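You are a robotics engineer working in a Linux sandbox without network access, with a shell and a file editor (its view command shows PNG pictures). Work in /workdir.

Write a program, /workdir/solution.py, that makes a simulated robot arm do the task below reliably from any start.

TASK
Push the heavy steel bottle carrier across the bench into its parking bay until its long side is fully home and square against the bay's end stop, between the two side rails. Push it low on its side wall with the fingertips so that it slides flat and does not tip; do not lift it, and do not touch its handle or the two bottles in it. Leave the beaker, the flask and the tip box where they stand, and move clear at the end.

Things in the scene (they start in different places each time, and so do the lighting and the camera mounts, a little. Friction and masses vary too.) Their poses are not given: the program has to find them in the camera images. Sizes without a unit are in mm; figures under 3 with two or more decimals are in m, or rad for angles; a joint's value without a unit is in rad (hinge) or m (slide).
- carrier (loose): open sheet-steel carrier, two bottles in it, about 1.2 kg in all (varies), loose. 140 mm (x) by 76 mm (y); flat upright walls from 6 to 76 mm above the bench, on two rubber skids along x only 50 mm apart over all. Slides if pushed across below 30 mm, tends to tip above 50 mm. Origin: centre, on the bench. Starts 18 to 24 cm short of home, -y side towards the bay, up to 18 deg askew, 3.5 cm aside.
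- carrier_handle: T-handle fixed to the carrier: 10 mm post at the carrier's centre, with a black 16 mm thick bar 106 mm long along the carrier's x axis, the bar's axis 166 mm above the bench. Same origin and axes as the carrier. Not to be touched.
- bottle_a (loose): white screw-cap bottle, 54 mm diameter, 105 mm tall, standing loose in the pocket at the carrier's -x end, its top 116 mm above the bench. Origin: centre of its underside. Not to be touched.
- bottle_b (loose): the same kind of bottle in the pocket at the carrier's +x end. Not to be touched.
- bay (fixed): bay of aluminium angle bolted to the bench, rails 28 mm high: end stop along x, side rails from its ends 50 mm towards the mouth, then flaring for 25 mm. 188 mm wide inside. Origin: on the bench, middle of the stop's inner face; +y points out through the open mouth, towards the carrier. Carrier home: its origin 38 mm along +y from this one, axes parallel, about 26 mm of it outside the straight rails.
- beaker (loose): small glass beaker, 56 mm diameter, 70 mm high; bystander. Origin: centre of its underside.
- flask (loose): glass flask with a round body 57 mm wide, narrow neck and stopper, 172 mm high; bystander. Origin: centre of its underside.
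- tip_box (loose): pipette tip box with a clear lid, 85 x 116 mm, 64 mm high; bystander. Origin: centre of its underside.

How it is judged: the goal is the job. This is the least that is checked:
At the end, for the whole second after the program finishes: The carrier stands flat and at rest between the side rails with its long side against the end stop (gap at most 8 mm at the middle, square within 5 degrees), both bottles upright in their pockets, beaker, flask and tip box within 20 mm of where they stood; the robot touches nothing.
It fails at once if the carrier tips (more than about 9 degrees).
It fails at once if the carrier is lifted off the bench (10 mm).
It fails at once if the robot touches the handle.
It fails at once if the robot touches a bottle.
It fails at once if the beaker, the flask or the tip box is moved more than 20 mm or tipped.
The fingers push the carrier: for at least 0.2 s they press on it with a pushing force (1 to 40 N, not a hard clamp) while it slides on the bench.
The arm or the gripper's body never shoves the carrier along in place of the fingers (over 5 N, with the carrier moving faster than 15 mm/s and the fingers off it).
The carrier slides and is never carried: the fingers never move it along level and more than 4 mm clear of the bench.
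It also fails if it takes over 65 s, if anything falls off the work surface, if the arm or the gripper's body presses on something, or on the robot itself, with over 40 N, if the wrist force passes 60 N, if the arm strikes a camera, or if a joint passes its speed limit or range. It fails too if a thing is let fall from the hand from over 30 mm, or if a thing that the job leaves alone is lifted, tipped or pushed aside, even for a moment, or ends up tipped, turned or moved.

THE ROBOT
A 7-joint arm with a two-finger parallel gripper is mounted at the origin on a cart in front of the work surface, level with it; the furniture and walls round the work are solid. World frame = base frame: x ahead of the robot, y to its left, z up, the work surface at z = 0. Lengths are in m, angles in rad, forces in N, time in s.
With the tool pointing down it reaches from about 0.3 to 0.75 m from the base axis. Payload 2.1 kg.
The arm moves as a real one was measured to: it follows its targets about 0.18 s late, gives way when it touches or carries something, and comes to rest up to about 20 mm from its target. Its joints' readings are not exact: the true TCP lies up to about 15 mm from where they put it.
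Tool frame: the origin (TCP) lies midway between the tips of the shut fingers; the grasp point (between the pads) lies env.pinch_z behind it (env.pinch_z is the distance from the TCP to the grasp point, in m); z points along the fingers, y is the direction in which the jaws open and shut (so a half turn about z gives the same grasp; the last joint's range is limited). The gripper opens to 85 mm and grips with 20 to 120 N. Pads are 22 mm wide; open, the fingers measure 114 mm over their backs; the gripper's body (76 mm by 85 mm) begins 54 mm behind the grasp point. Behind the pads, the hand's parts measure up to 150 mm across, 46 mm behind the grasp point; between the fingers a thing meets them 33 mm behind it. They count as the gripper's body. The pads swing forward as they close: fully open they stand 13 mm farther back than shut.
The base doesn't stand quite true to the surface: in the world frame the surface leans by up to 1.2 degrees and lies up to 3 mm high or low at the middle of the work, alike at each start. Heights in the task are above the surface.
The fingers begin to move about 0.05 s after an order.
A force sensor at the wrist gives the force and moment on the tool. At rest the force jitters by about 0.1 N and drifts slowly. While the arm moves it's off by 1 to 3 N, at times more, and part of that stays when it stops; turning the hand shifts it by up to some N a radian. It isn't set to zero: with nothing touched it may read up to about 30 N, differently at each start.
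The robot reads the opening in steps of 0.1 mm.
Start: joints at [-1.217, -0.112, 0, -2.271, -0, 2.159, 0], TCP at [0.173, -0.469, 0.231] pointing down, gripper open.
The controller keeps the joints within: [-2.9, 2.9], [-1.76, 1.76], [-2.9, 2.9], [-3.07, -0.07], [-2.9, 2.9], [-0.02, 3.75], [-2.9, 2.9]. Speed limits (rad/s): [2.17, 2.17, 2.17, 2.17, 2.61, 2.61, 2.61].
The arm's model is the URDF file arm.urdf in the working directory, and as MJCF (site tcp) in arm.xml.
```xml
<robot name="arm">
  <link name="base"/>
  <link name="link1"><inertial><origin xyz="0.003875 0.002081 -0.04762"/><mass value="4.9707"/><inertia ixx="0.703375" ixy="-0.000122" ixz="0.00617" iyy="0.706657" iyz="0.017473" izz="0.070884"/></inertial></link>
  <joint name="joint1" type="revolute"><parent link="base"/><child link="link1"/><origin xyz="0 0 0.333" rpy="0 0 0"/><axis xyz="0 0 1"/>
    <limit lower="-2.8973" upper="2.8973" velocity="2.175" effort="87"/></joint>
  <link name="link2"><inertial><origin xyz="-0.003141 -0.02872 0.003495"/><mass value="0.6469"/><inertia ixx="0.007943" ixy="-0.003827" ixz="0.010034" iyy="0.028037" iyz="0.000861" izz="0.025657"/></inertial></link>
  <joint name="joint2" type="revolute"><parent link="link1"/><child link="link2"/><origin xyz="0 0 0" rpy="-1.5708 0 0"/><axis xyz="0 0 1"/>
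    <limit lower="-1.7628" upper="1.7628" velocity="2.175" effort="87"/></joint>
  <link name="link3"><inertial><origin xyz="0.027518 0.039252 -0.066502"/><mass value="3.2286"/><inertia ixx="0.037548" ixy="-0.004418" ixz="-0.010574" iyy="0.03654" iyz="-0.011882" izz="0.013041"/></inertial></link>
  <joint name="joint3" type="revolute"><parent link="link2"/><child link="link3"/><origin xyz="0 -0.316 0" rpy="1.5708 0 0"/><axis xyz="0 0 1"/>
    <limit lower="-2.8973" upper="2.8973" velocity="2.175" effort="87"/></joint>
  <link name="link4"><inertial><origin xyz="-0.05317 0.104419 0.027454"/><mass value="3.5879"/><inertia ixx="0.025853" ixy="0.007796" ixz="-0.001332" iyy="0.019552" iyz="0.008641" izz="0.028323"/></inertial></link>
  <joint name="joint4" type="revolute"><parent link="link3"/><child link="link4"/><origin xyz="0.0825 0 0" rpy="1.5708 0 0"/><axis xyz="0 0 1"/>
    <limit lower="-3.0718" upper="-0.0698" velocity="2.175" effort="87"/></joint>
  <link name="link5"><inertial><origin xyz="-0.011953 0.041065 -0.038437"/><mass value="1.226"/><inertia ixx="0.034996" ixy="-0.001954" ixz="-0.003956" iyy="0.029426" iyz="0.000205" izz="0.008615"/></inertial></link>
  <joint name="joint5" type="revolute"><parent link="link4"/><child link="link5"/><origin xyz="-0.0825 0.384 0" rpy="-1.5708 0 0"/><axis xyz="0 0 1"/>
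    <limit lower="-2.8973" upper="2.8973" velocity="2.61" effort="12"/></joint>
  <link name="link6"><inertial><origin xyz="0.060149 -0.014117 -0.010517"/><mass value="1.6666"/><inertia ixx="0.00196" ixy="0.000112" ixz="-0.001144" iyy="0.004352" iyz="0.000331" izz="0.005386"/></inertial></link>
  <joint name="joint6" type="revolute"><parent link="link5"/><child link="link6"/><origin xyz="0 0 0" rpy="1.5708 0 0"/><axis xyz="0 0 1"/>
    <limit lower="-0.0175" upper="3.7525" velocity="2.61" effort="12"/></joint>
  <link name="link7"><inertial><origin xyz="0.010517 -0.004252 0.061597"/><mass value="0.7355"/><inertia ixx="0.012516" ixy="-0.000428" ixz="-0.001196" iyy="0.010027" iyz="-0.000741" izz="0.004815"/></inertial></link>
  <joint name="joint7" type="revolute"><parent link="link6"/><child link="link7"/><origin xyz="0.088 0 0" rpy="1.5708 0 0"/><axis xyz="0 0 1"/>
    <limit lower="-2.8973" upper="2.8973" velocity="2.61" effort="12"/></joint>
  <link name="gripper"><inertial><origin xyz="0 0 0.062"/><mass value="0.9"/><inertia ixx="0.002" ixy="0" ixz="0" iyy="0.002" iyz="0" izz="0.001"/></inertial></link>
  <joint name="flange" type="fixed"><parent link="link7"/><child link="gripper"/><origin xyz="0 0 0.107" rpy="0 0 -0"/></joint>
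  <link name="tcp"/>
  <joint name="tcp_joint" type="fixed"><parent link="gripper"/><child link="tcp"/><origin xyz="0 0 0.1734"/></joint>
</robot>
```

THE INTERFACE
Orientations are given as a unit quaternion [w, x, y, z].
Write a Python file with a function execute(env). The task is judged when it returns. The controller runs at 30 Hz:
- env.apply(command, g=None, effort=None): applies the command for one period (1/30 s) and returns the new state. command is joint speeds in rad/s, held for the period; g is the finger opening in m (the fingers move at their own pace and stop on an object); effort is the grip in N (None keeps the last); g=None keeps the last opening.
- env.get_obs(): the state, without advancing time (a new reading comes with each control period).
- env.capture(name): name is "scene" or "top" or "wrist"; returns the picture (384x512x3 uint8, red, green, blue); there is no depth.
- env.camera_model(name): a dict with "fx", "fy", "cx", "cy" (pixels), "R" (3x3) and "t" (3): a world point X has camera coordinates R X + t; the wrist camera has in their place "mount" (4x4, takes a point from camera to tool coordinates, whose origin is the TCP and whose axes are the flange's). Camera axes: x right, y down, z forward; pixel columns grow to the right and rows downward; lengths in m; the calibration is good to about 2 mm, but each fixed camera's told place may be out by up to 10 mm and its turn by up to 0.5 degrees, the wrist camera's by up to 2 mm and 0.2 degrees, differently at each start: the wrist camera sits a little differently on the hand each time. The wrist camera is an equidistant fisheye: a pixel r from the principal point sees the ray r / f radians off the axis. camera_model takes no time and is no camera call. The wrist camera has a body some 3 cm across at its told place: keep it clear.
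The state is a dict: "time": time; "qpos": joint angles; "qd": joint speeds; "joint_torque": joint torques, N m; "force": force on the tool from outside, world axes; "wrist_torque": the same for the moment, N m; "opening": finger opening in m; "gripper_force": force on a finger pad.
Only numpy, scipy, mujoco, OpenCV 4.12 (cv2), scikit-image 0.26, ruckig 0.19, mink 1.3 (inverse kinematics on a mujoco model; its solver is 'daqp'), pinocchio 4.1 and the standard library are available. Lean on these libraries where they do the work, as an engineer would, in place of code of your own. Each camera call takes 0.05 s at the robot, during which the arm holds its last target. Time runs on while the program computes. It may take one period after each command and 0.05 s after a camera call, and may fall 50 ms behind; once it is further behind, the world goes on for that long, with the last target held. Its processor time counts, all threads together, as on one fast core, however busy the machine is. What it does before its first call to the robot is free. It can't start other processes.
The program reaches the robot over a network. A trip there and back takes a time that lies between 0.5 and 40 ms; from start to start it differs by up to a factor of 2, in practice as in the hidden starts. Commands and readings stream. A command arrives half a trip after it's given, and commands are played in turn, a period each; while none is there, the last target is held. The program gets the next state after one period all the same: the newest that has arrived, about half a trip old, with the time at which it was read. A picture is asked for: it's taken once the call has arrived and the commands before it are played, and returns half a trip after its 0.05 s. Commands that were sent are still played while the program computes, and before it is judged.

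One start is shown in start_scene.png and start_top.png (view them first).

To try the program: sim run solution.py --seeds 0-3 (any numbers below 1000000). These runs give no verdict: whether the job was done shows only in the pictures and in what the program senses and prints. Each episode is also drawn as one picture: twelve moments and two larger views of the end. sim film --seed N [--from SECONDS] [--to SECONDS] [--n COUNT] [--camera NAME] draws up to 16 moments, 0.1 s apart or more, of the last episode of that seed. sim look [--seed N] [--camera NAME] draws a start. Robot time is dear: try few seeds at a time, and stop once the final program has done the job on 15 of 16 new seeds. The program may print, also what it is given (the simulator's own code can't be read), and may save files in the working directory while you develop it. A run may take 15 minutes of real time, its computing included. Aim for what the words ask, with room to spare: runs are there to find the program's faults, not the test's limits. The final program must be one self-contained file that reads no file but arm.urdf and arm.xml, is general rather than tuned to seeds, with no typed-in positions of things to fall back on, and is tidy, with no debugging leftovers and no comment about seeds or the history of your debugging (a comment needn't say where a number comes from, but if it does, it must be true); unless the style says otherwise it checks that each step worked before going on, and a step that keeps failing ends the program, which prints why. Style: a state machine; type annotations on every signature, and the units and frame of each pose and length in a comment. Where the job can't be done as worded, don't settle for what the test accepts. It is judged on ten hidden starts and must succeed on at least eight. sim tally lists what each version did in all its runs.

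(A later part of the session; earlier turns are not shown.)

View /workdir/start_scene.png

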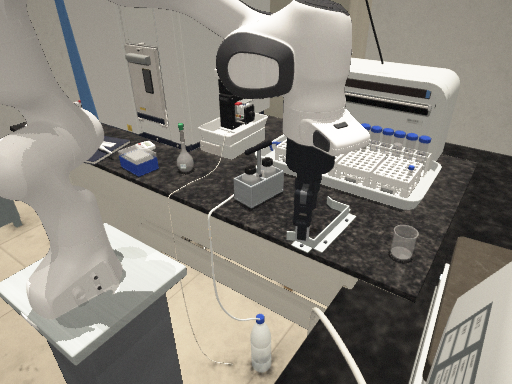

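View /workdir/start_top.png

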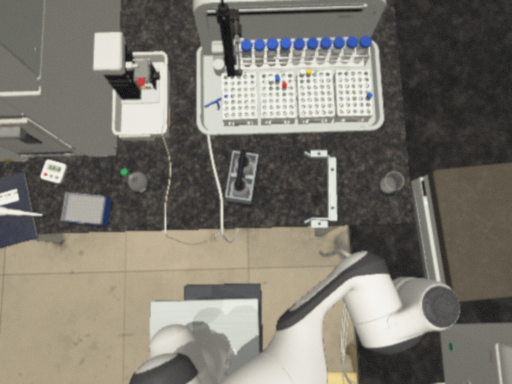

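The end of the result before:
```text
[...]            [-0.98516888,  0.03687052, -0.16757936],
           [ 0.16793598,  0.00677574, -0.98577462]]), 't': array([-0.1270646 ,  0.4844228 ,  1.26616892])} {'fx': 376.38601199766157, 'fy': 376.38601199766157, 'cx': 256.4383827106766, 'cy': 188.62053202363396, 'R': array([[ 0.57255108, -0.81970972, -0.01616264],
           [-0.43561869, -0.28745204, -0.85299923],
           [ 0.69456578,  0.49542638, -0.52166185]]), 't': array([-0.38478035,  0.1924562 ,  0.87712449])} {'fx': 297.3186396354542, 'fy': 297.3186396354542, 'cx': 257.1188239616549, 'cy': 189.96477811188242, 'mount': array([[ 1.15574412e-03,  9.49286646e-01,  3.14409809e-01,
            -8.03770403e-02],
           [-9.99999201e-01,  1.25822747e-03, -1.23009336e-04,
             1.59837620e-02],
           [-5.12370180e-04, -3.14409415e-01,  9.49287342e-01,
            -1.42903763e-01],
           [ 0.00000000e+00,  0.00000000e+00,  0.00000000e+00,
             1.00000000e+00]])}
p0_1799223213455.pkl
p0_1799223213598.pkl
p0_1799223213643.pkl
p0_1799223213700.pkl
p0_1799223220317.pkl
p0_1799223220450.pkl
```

```bash
cd /workdir; cat > dev/v0.py <<'E'
import pickle,glob,cv2,numpy as np
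np.set_printoptions(precision=3,suppress=True)
ims=[]
for f in sorted(glob.glob('data/p0_*')):
    d=pickle.load(open(f,'rb'))
    m=d['top_m'];print(-m['R'].T@m['t'], -d['scene_m']['R'].T@d['scene_m']['t'])
    # ortho
    xs=np.arange(0.80,0.35,-0.0008); ys=np.arange(0.40,-0.45,-0.0008)
    X,Y=np.meshgrid(xs,ys,indexing='ij');P=np.stack([X,Y,0*X],-1)@m['R'].T+m['t']
    o=cv2.remap(d['top'],(m['fx']*P[...,0]/P[...,2]+m['cx']).astype('f'),(m['fy']*P[...,1]/P[...,2]+m['cy']).astype('f'),cv2.INTER_CUBIC)
    for x in np.arange(.4,.8,.1): cv2.putText(o,'%.1f'%x,(0,int((.8-x)/.0008)),0,.5,(255,0,0)); cv2.line(o,(0,int((.8-x)/.0008)),(50,int((.8-x)/.0008)),(255,0,0))
    for y in np.arange(-.4,.4,.1): cv2.putText(o,'%.1f'%y,(int((.4-y)/.0008),555),0,.5,(255,0,0))
    ims.append(o)
cv2.imwrite('pics/o.png',np.vstack([np.hstack(ims[i:i+2]) for i in (0,2,4)])[...,::-1])
cv2.imwrite('pics/w.png',cv2.resize(d['wrist'],None,fx=2,fy=2)[...,::-1])
E
python dev/v0.py
```

View /workdir/pics/o.png

View /workdir/pics/w.png

```text
[ 0.262 -0.161  1.36 ] [-0.311 -0.704  0.601]
[ 0.262 -0.142  1.341] [-0.316 -0.719  0.591]
[ 0.247 -0.161  1.366] [-0.322 -0.717  0.596]
[ 0.257 -0.151  1.333] [-0.298 -0.7    0.59 ]
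[ 0.26  -0.153  1.328] [-0.305 -0.695  0.616]
[ 0.236 -0.154  1.359] [-0.308 -0.689  0.591]
```

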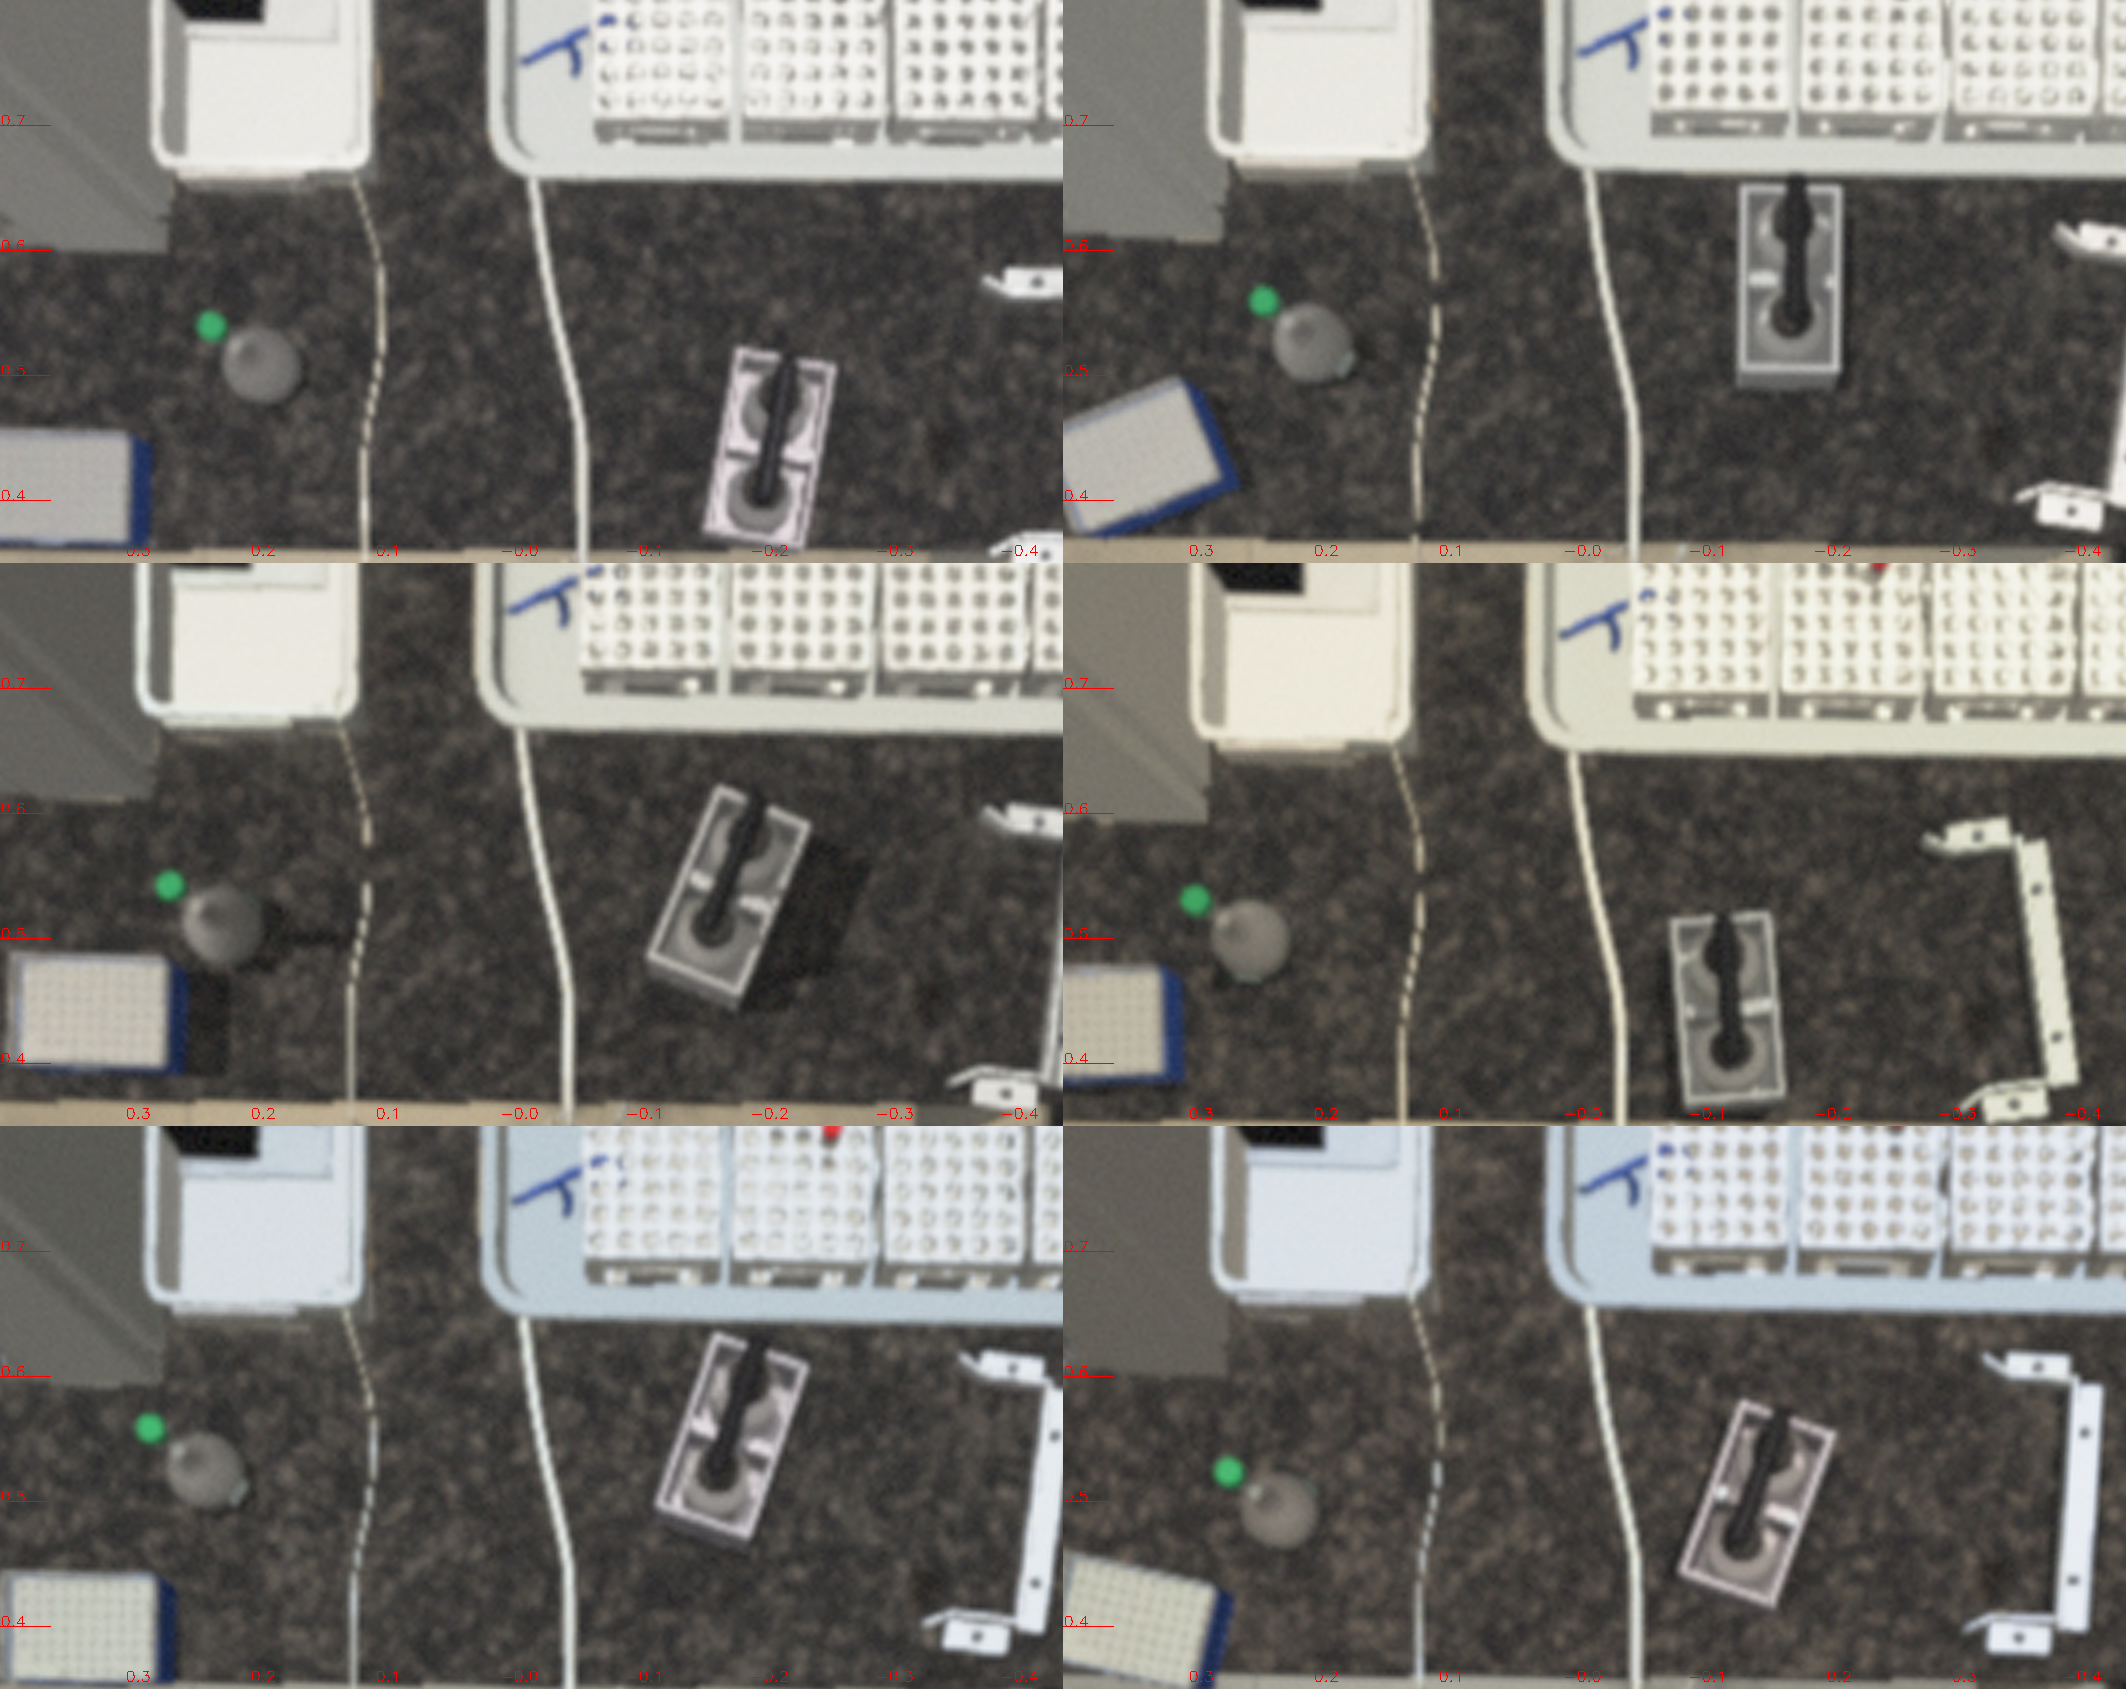

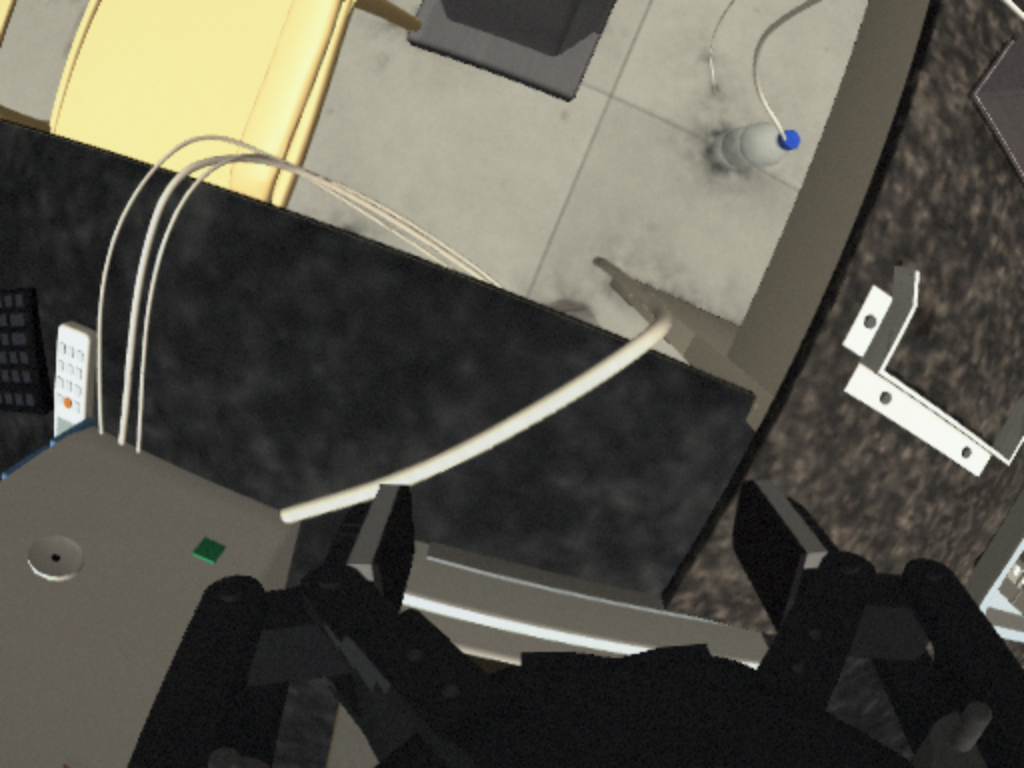

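```bash
cd /workdir; cat > dev/probe1.py <<'E'
import pickle, time, numpy as np, mujoco
from scipy.spatial.transform import Rotation as Ro
from scipy.optimize import least_squares
M=mujoco.MjModel.from_xml_path('arm.xml');D=mujoco.MjData(M)
def fk(q):
    D.qpos[:]=q;mujoco.mj_kinematics(M,D);T=np.eye(4);T[:3,:3]=D.site_xmat[0].reshape(3,3);T[:3,3]=D.site_xpos[0];return T
def ik(T,q0):
    def r(q):
        A=fk(q);return np.r_[A[:3,3]-T[:3,3],.3*Ro.from_matrix(A[:3,:3]@T[:3,:3].T).as_rotvec(),.003*(q-q0)]
    return least_squares(r,q0).x
def pose(p,yaw,tilt):
    T=np.eye(4);T[:3,3]=p
    T[:3,:3]=Ro.from_euler('z',yaw).as_matrix()@Ro.from_euler('x',-tilt).as_matrix()@np.array([[0,-1,0],[-1,0,0],[0,0,-1.]])
    return T
def execute(env):
    o=env.get_obs();qc=o['qpos'].copy();log=[];shots=[]
    d={n:env.capture(n) for n in('top','scene')};d.update({n+'_m':env.camera_model(n) for n in('top','scene','wrist')})
    def go(q,T):
        nonlocal qc,o
        q0=qc.copy();n=int(T*30)
        for i in range(n+20):
            s=min(1,(i+1)/n);s=s**3*(10-15*s+6*s*s);qn=q0+(q-q0)*s
            o=env.apply((qn-qc)*30);qc=qn;log.append((o,qc))
        print(np.round(fk(o['qpos'])[:3,3]-fk(qc)[:3,3],4),np.round(o['qpos']-qc,4),o['force'].round(1),qc.round(2))
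    def shot(): shots.append((env.capture('wrist'),env.get_obs()['qpos'],env.capture('scene'),env.capture('top')))
    for p,tilt,T in [((.3,-.42,.3),0,2),((.49,-.40,.22),0,2),((.49,-.30,.24),0,1.5),((.49,-.18,.26),0,1.5),((.49,-.05,.24),0,1.5),((.49,-.03,.16),.52,2),((.49,-.03,.08),.52,1.5)]:
        go(ik(pose(p,0,tilt),qc),T);shot()
    d['log']=log;d['shots']=shots
    pickle.dump(d,open('/workdir/data/p1.pkl','wb'))
E
sim run dev/probe1.py --seeds 5; python - <<'E'
import pickle,cv2,numpy as np
d=pickle.load(open('data/p1.pkl','rb'));s=d['shots']
ims=[x[0] for x in s[1:]]
cv2.imwrite('pics/w.png',cv2.resize(np.vstack([np.hstack(ims[i:i+2]) for i in (0,2,4)]),None,fx=1.7,fy=1.7,interpolation=cv2.INTER_CUBIC)[...,::-1])
cv2.imwrite('pics/o.png',cv2.resize(np.hstack(s[-1][2:]),None,fx=2,fy=2)[...,::-1])
E
```

View /workdir/pics/w.png

View /workdir/pics/o.png

```text
seed 5: ran (19.15 s)
  peaks (forces smoothed over 0.04 s; joint_speed as a share of its limit): {'wrist_N': 0.64, 'joint_speed': 0.28}
  printed:
    [-0.0025 -0.005  -0.0087] [-0.      0.0071 -0.0026 -0.017  -0.0158  0.0324 -0.0165] [ 2.2 -5.1 -1.1] [-1.12 -0.13  0.16 -2.1   0.02  1.98  0.6 ]
    [-0.0053  0.0054 -0.0029] [ 0.0007 -0.0148 -0.006  -0.0264  0.0193  0.0052 -0.0266] [ 2.2 -5.1 -0.9] [-0.9   0.29  0.23 -1.79 -0.08  2.07  0.94]
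    [ 0.0012 -0.0045 -0.0045] [ 0.0022  0.026  -0.0017  0.0241 -0.0185 -0.0142 -0.0135] [ 2.4 -5.3 -1.1] [-0.83  0.1   0.29 -2.   -0.03  2.09  1.04]
    [ 0.0039 -0.0044 -0.0045] [ 0.0016  0.0264 -0.0012  0.0179 -0.0194  0.     -0.0127] [ 2.7 -5.1 -1.2] [-0.74 -0.08  0.38 -2.15  0.04  2.08  1.19]
    [ 0.0023 -0.0022 -0.004 ] [ 0.0009  0.0297 -0.0014  0.0216 -0.0208 -0.0138 -0.0115] [ 2.5 -5.3 -1.3] [-0.63 -0.17  0.52 -2.28  0.1   2.14  1.4 ]
    [-0.0026 -0.0006  0.0011] [ 0.0006 -0.0014 -0.0028  0.0049  0.0194 -0.0131 -0.0263] [ 2.2 -2.4 -3.6] [-0.45  0.05  0.61 -2.33 -0.67  2.16  2.17]
    [-0.004   0.0004  0.0002] [-0.0106 -0.0006  0.0124  0.0007  0.0189 -0.0133 -0.0238] [ 2.1 -2.2 -3.6] [-0.4   0.25  0.55 -2.33 -0.87  2.24  2.37]
seed 5 drawn, picture: /workdir/pics/film_7_5.png
1 run
```

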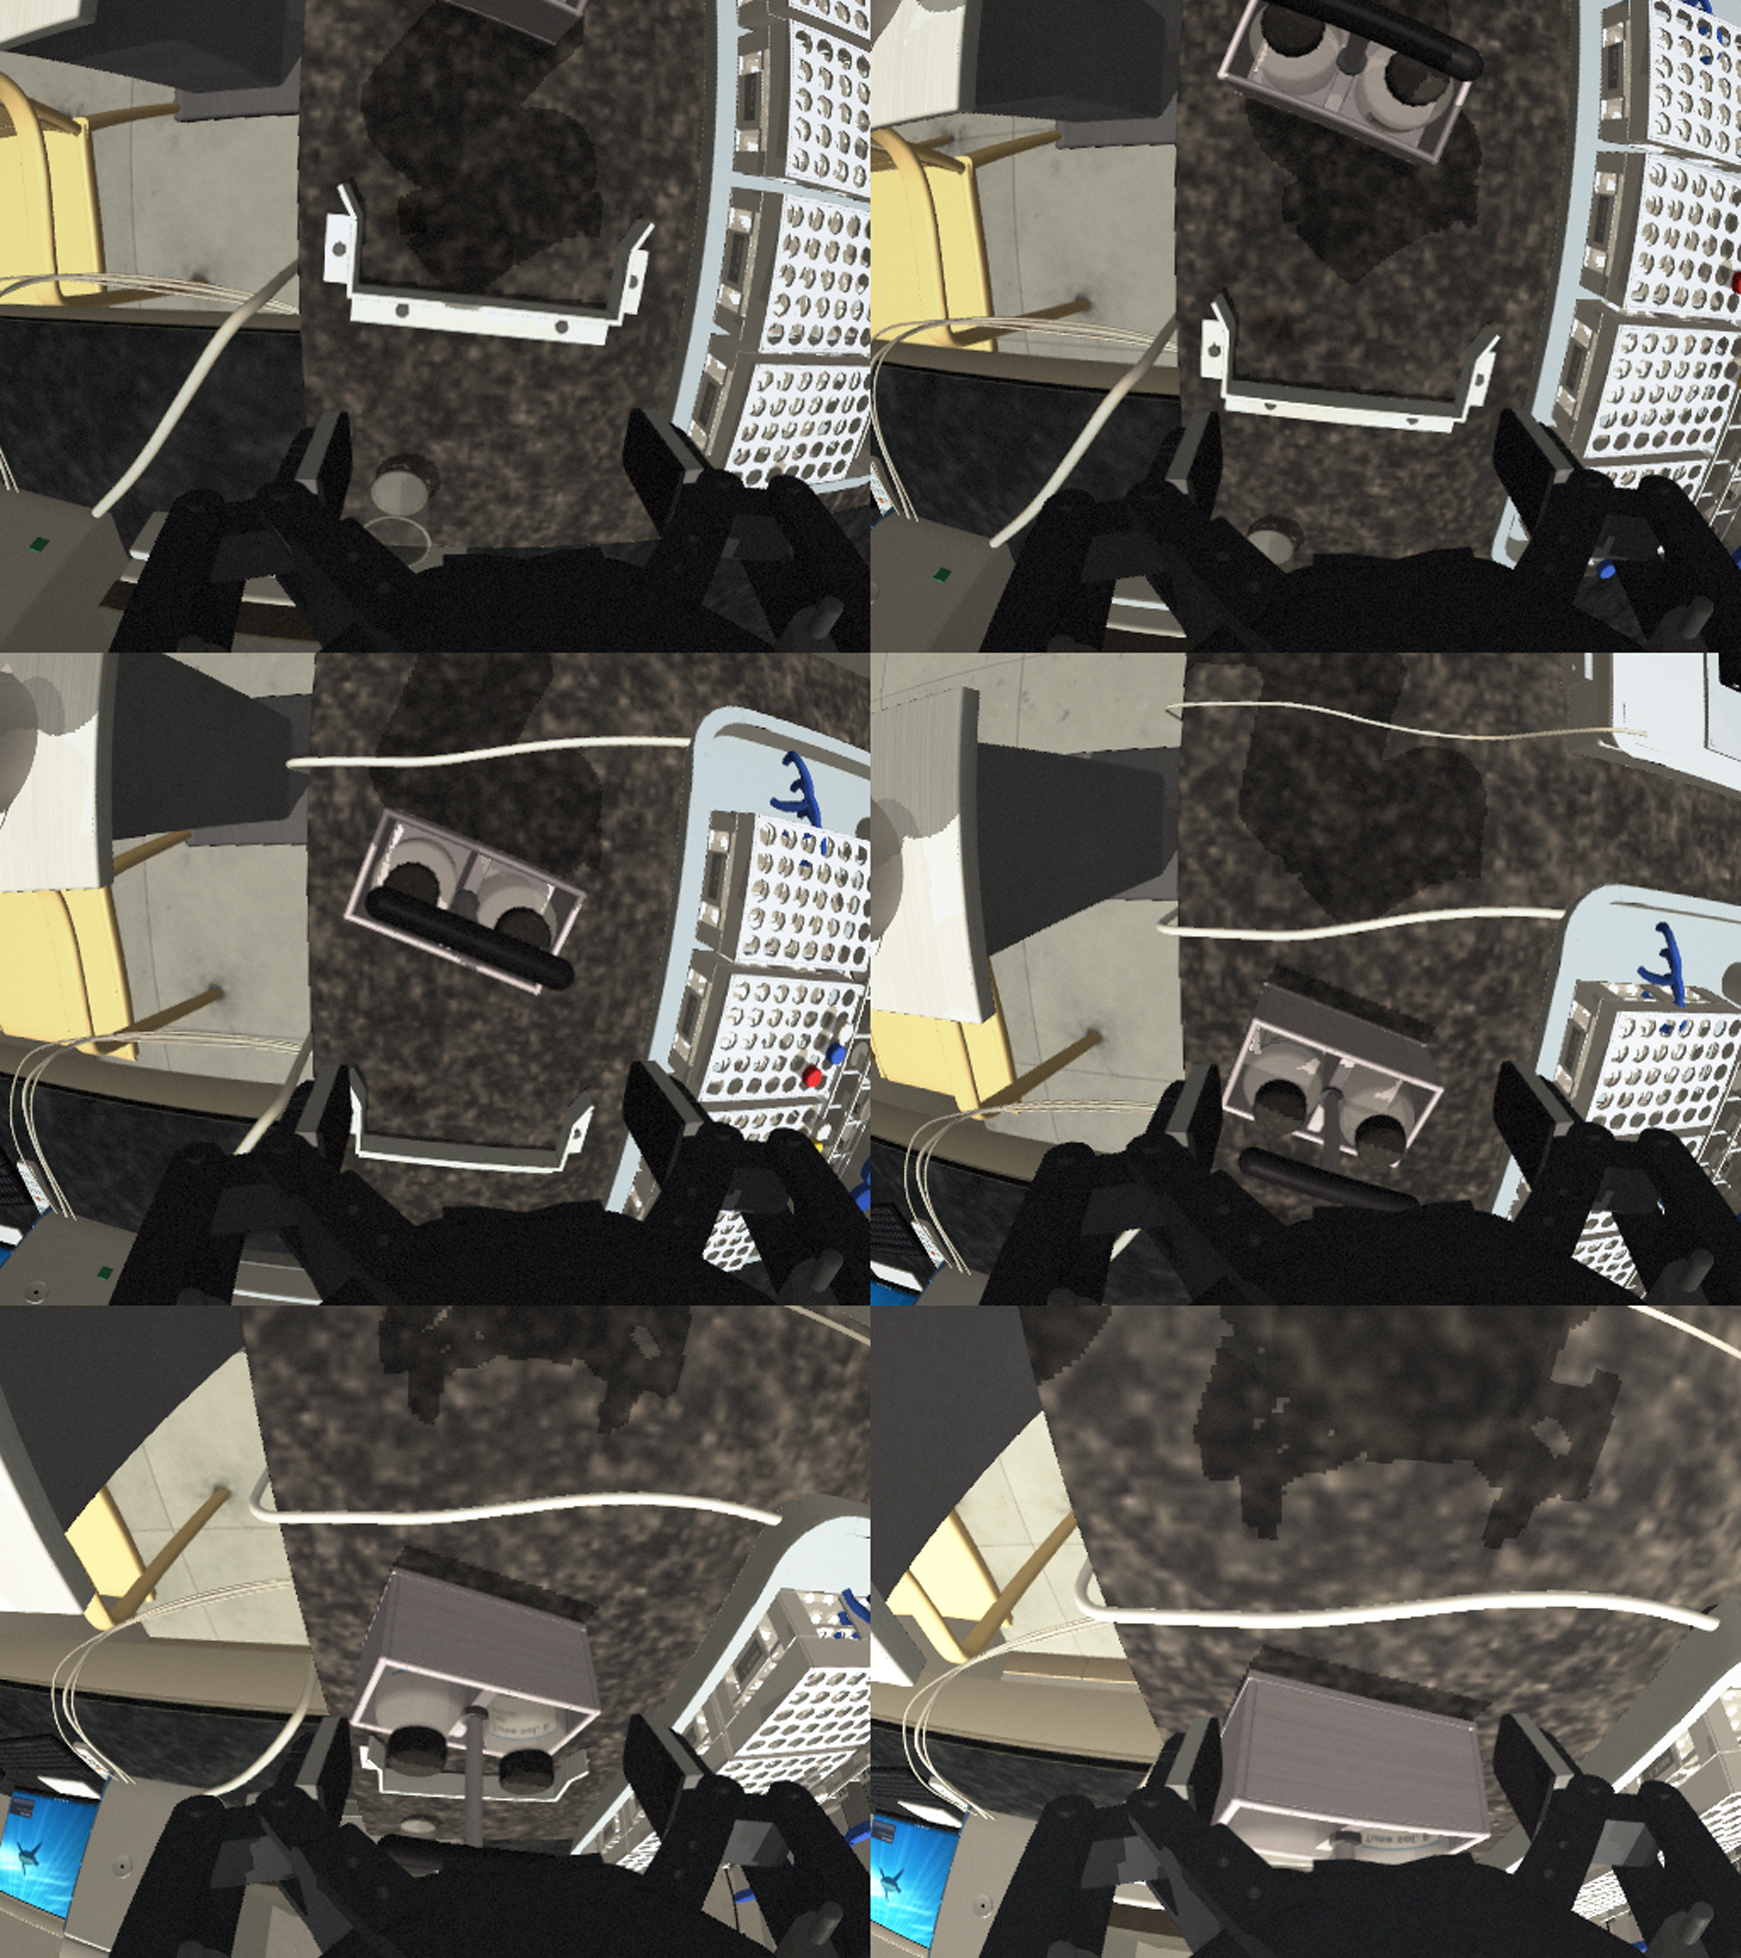

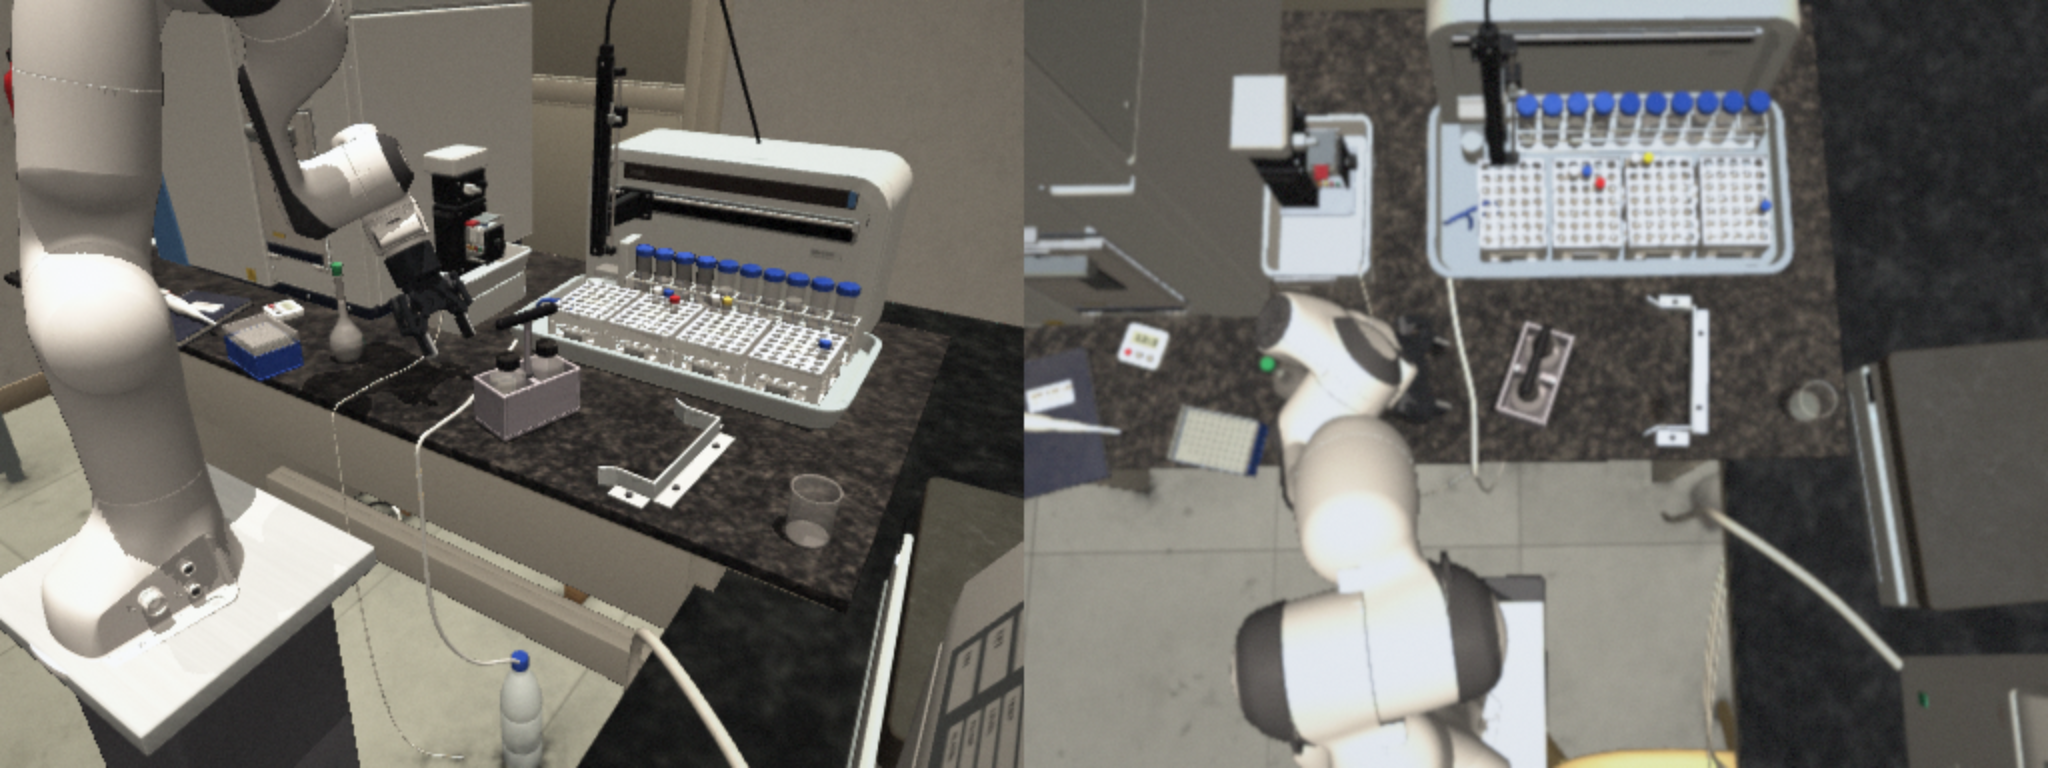

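```bash
cd /workdir; cat > dev/a1.py <<'E'
import sys;sys.path.insert(0,'dev')
from probe1 import *
np.set_printoptions(precision=3,suppress=True,linewidth=150)
d=pickle.load(open('data/p1.pkl','rb'))
t=np.array([o['time'] for o,_ in d['log']]);q=np.array([o['qpos'] for o,_ in d['log']]);c=np.array([x for _,x in d['log']]);F=np.array([o['force'] for o,_ in d['log']])
try:
    import matplotlib;matplotlib.use('Agg');import matplotlib.pyplot as P
    f,a=P.subplots(8,1,figsize=(16,16))
    for j in range(7):
        a[j].plot(t[6:],c[:-6,j]-q[6:,j]);a[j].plot(t,np.gradient(c[:,j])*3);a[j].grid()
    a[7].plot(t,F);P.tight_layout();P.savefig('pics/o.png')
except Exception as e: print(e)
for j in range(7):
    v=np.gradient(q[:,j],t);m=abs(v)>.03
    A=np.c_[v,np.sign(v)][m];print(j,np.linalg.lstsq(A,(c-q)[m,j],rcond=None)[0])
def ik3(T,q3,q0):
    def r(q):
        A=fk(q);return np.r_[A[:3,3]-T[:3,3],.3*Ro.from_matrix(A[:3,:3]@T[:3,:3].T).as_rotvec(),q[2]-q3]
    return least_squares(r,q0).x
for p,yaw in [((.56,-.02,.008),-.4),((.56,-.02,.008),.4),((.42,-.02,.008),-.4),((.42,-.02,.008),.4),((.45,-.38,.008),.15),((.53,-.38,.008),-.15)]:
  print(p,yaw);q0=np.array([0,.3,0,-2.3,-.5,2.4,1.8])
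  for q3 in (.4,0,-.4,-.7,-1,-1.3):
    q0=ik3(pose(p,yaw,.49),q3,q0);fk(q0);b=D.xpos[5]+D.xmat[5].reshape(3,3)@[0,.075,0]
    print('  ',q0,b,D.xpos[4])
E
python dev/a1.py
```

View /workdir/pics/o.png

```text
No module named 'matplotlib'
0 [0.154 0.002]
1 [0.185 0.021]
2 [0.146 0.006]
3 [0.291 0.011]
4 [0.161 0.02 ]
5 [ 0.35 -0.  ]
6 [0.176 0.019]
(0.56, -0.02, 0.008) -0.4
   [-0.239  0.648  0.4   -1.88  -0.766  2.06   2.608] [0.498 0.114 0.273] [ 0.252 -0.028  0.539]
   [ 0.125  0.6    0.    -1.905 -0.518  2.176  2.465] [0.499 0.128 0.266] [0.245 0.031 0.547]
   [ 0.5    0.641 -0.4   -1.923 -0.232  2.249  2.284] [0.505 0.146 0.256] [0.235 0.092 0.541]
   [ 0.784  0.752 -0.7   -1.928  0.062  2.266  2.091] [0.514 0.163 0.245] [0.223 0.147 0.521]
   [ 1.049  0.991 -1.    -1.908  0.479  2.19   1.823] [0.533 0.183 0.232] [0.204 0.216 0.469]
   [ 1.238  1.406 -1.3   -1.859  0.969  1.925  1.556] [0.558 0.197 0.219] [0.178 0.272 0.363]
(0.56, -0.02, 0.008) 0.4
   [-0.314  0.486  0.4   -2.201 -1.21   2.453  2.247] [0.401 0.059 0.254] [ 0.214 -0.036  0.577]
   [ 0.073  0.446 -0.    -2.222 -1.03   2.595  2.161] [0.398 0.068 0.249] [0.21  0.015 0.583]
   [ 0.473  0.476 -0.4   -2.253 -0.782  2.723  2.013] [0.395 0.083 0.241] [0.204 0.068 0.579]
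   [ 0.801  0.568 -0.7   -2.291 -0.41   2.822  1.758] [0.396 0.109 0.228] [0.193 0.123 0.565]
   [ 1.229  0.906 -1.    -2.266  0.675  2.76   0.981] [0.441 0.18  0.203] [0.158 0.237 0.493]
   [ 1.509  1.527 -1.3   -2.185  1.409  2.238  0.614] [0.479 0.199 0.201] [0.099 0.311 0.325]
(0.42, -0.02, 0.008) -0.4
   [-0.27   0.346  0.4   -2.388 -0.759  2.276  2.725] [0.358 0.101 0.279] [ 0.181 -0.017  0.604]
   [ 0.139  0.315 -0.    -2.405 -0.607  2.355  2.622] [0.358 0.112 0.274] [0.175 0.024 0.608]
   [ 0.555  0.339 -0.4   -2.421 -0.432  2.417  2.5  ] [0.359 0.125 0.267] [0.167 0.066 0.606]
   [ 0.879  0.409 -0.7   -2.433 -0.23   2.459  2.356] [0.362 0.139 0.26 ] [0.158 0.107 0.598]
   [ 1.238  0.61  -1.    -2.434  0.19   2.464  2.053] [0.376 0.166 0.243] [0.137 0.183 0.567]
   [ 1.606  1.323 -1.3   -2.351  1.054  2.038  1.475] [0.426 0.2   0.216] [0.068 0.314 0.389]
(0.42, -0.02, 0.008) 0.4
   [-0.333  0.218  0.4   -2.619 -1.348  2.584  2.481] [0.272 0.038 0.266] [ 0.145 -0.016  0.625]
   [ 0.072  0.199 -0.    -2.626 -1.285  2.659  2.453] [0.271 0.041 0.265] [0.143 0.01  0.627]
   [ 0.478  0.213 -0.4   -2.635 -1.21   2.731  2.414] [0.269 0.044 0.263] [0.14  0.036 0.626]
   [ 0.787  0.253 -0.7   -2.648 -1.121  2.8    2.36 ] [0.266 0.049 0.26 ] [0.137 0.062 0.623]
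   [ 1.117  0.353 -1.    -2.68  -0.9    2.911  2.212] [0.26  0.063 0.252] [0.129 0.106 0.614]
   [ 1.485  0.428 -1.297 -2.787 -0.524  3.     1.918] [0.239 0.088 0.252] [0.092 0.144 0.611]
(0.45, -0.38, 0.008) 0.15
   [-1.07   0.502  0.4   -2.205 -1.472  2.655  2.025] [ 0.316 -0.241  0.242] [ 0.133 -0.176  0.574]
   [-0.688  0.463  0.    -2.217 -1.323  2.811  1.98 ] [ 0.316 -0.237  0.239] [ 0.166 -0.137  0.579]
   [-0.297  0.493 -0.4   -2.248 -1.091  2.962  1.856] [ 0.32  -0.224  0.233] [ 0.198 -0.094  0.575]
   [ 0.052  0.586 -0.7   -2.327 -0.521  3.103  1.436] [ 0.343 -0.186  0.215] [ 0.23  -0.041  0.561]
   [ 0.569  1.003 -1.    -2.218  1.314  2.819  0.066] [ 0.486 -0.158  0.212] [0.282 0.098 0.465]
   [ 0.831  1.579 -1.3   -2.209  1.727  2.272  0.03 ] [ 0.49  -0.16   0.213] [0.272 0.18  0.308]
(0.53, -0.38, 0.008) -0.15
   [-0.877  0.671  0.4   -1.894 -1.152  2.376  2.069] [ 0.441 -0.212  0.244] [ 0.188 -0.176  0.533]
   [-0.52   0.622  0.    -1.923 -0.89   2.541  1.951] [ 0.446 -0.201  0.238] [ 0.218 -0.125  0.542]
   [-0.139  0.661 -0.4   -1.961 -0.523  2.676  1.736] [ 0.46  -0.183  0.227] [ 0.247 -0.067  0.536]
   [ 0.174  0.784 -0.7   -1.986 -0.021  2.737  1.4  ] [ 0.488 -0.161  0.214] [ 0.273 -0.006  0.512]
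   [ 0.48   1.076 -1.    -1.941  0.73   2.612  0.908] [ 0.542 -0.147  0.202] [0.298 0.077 0.444]
   [ 0.671  1.513 -1.3   -1.883  1.295  2.258  0.658] [ 0.57  -0.15   0.201] [0.297 0.135 0.329]
```

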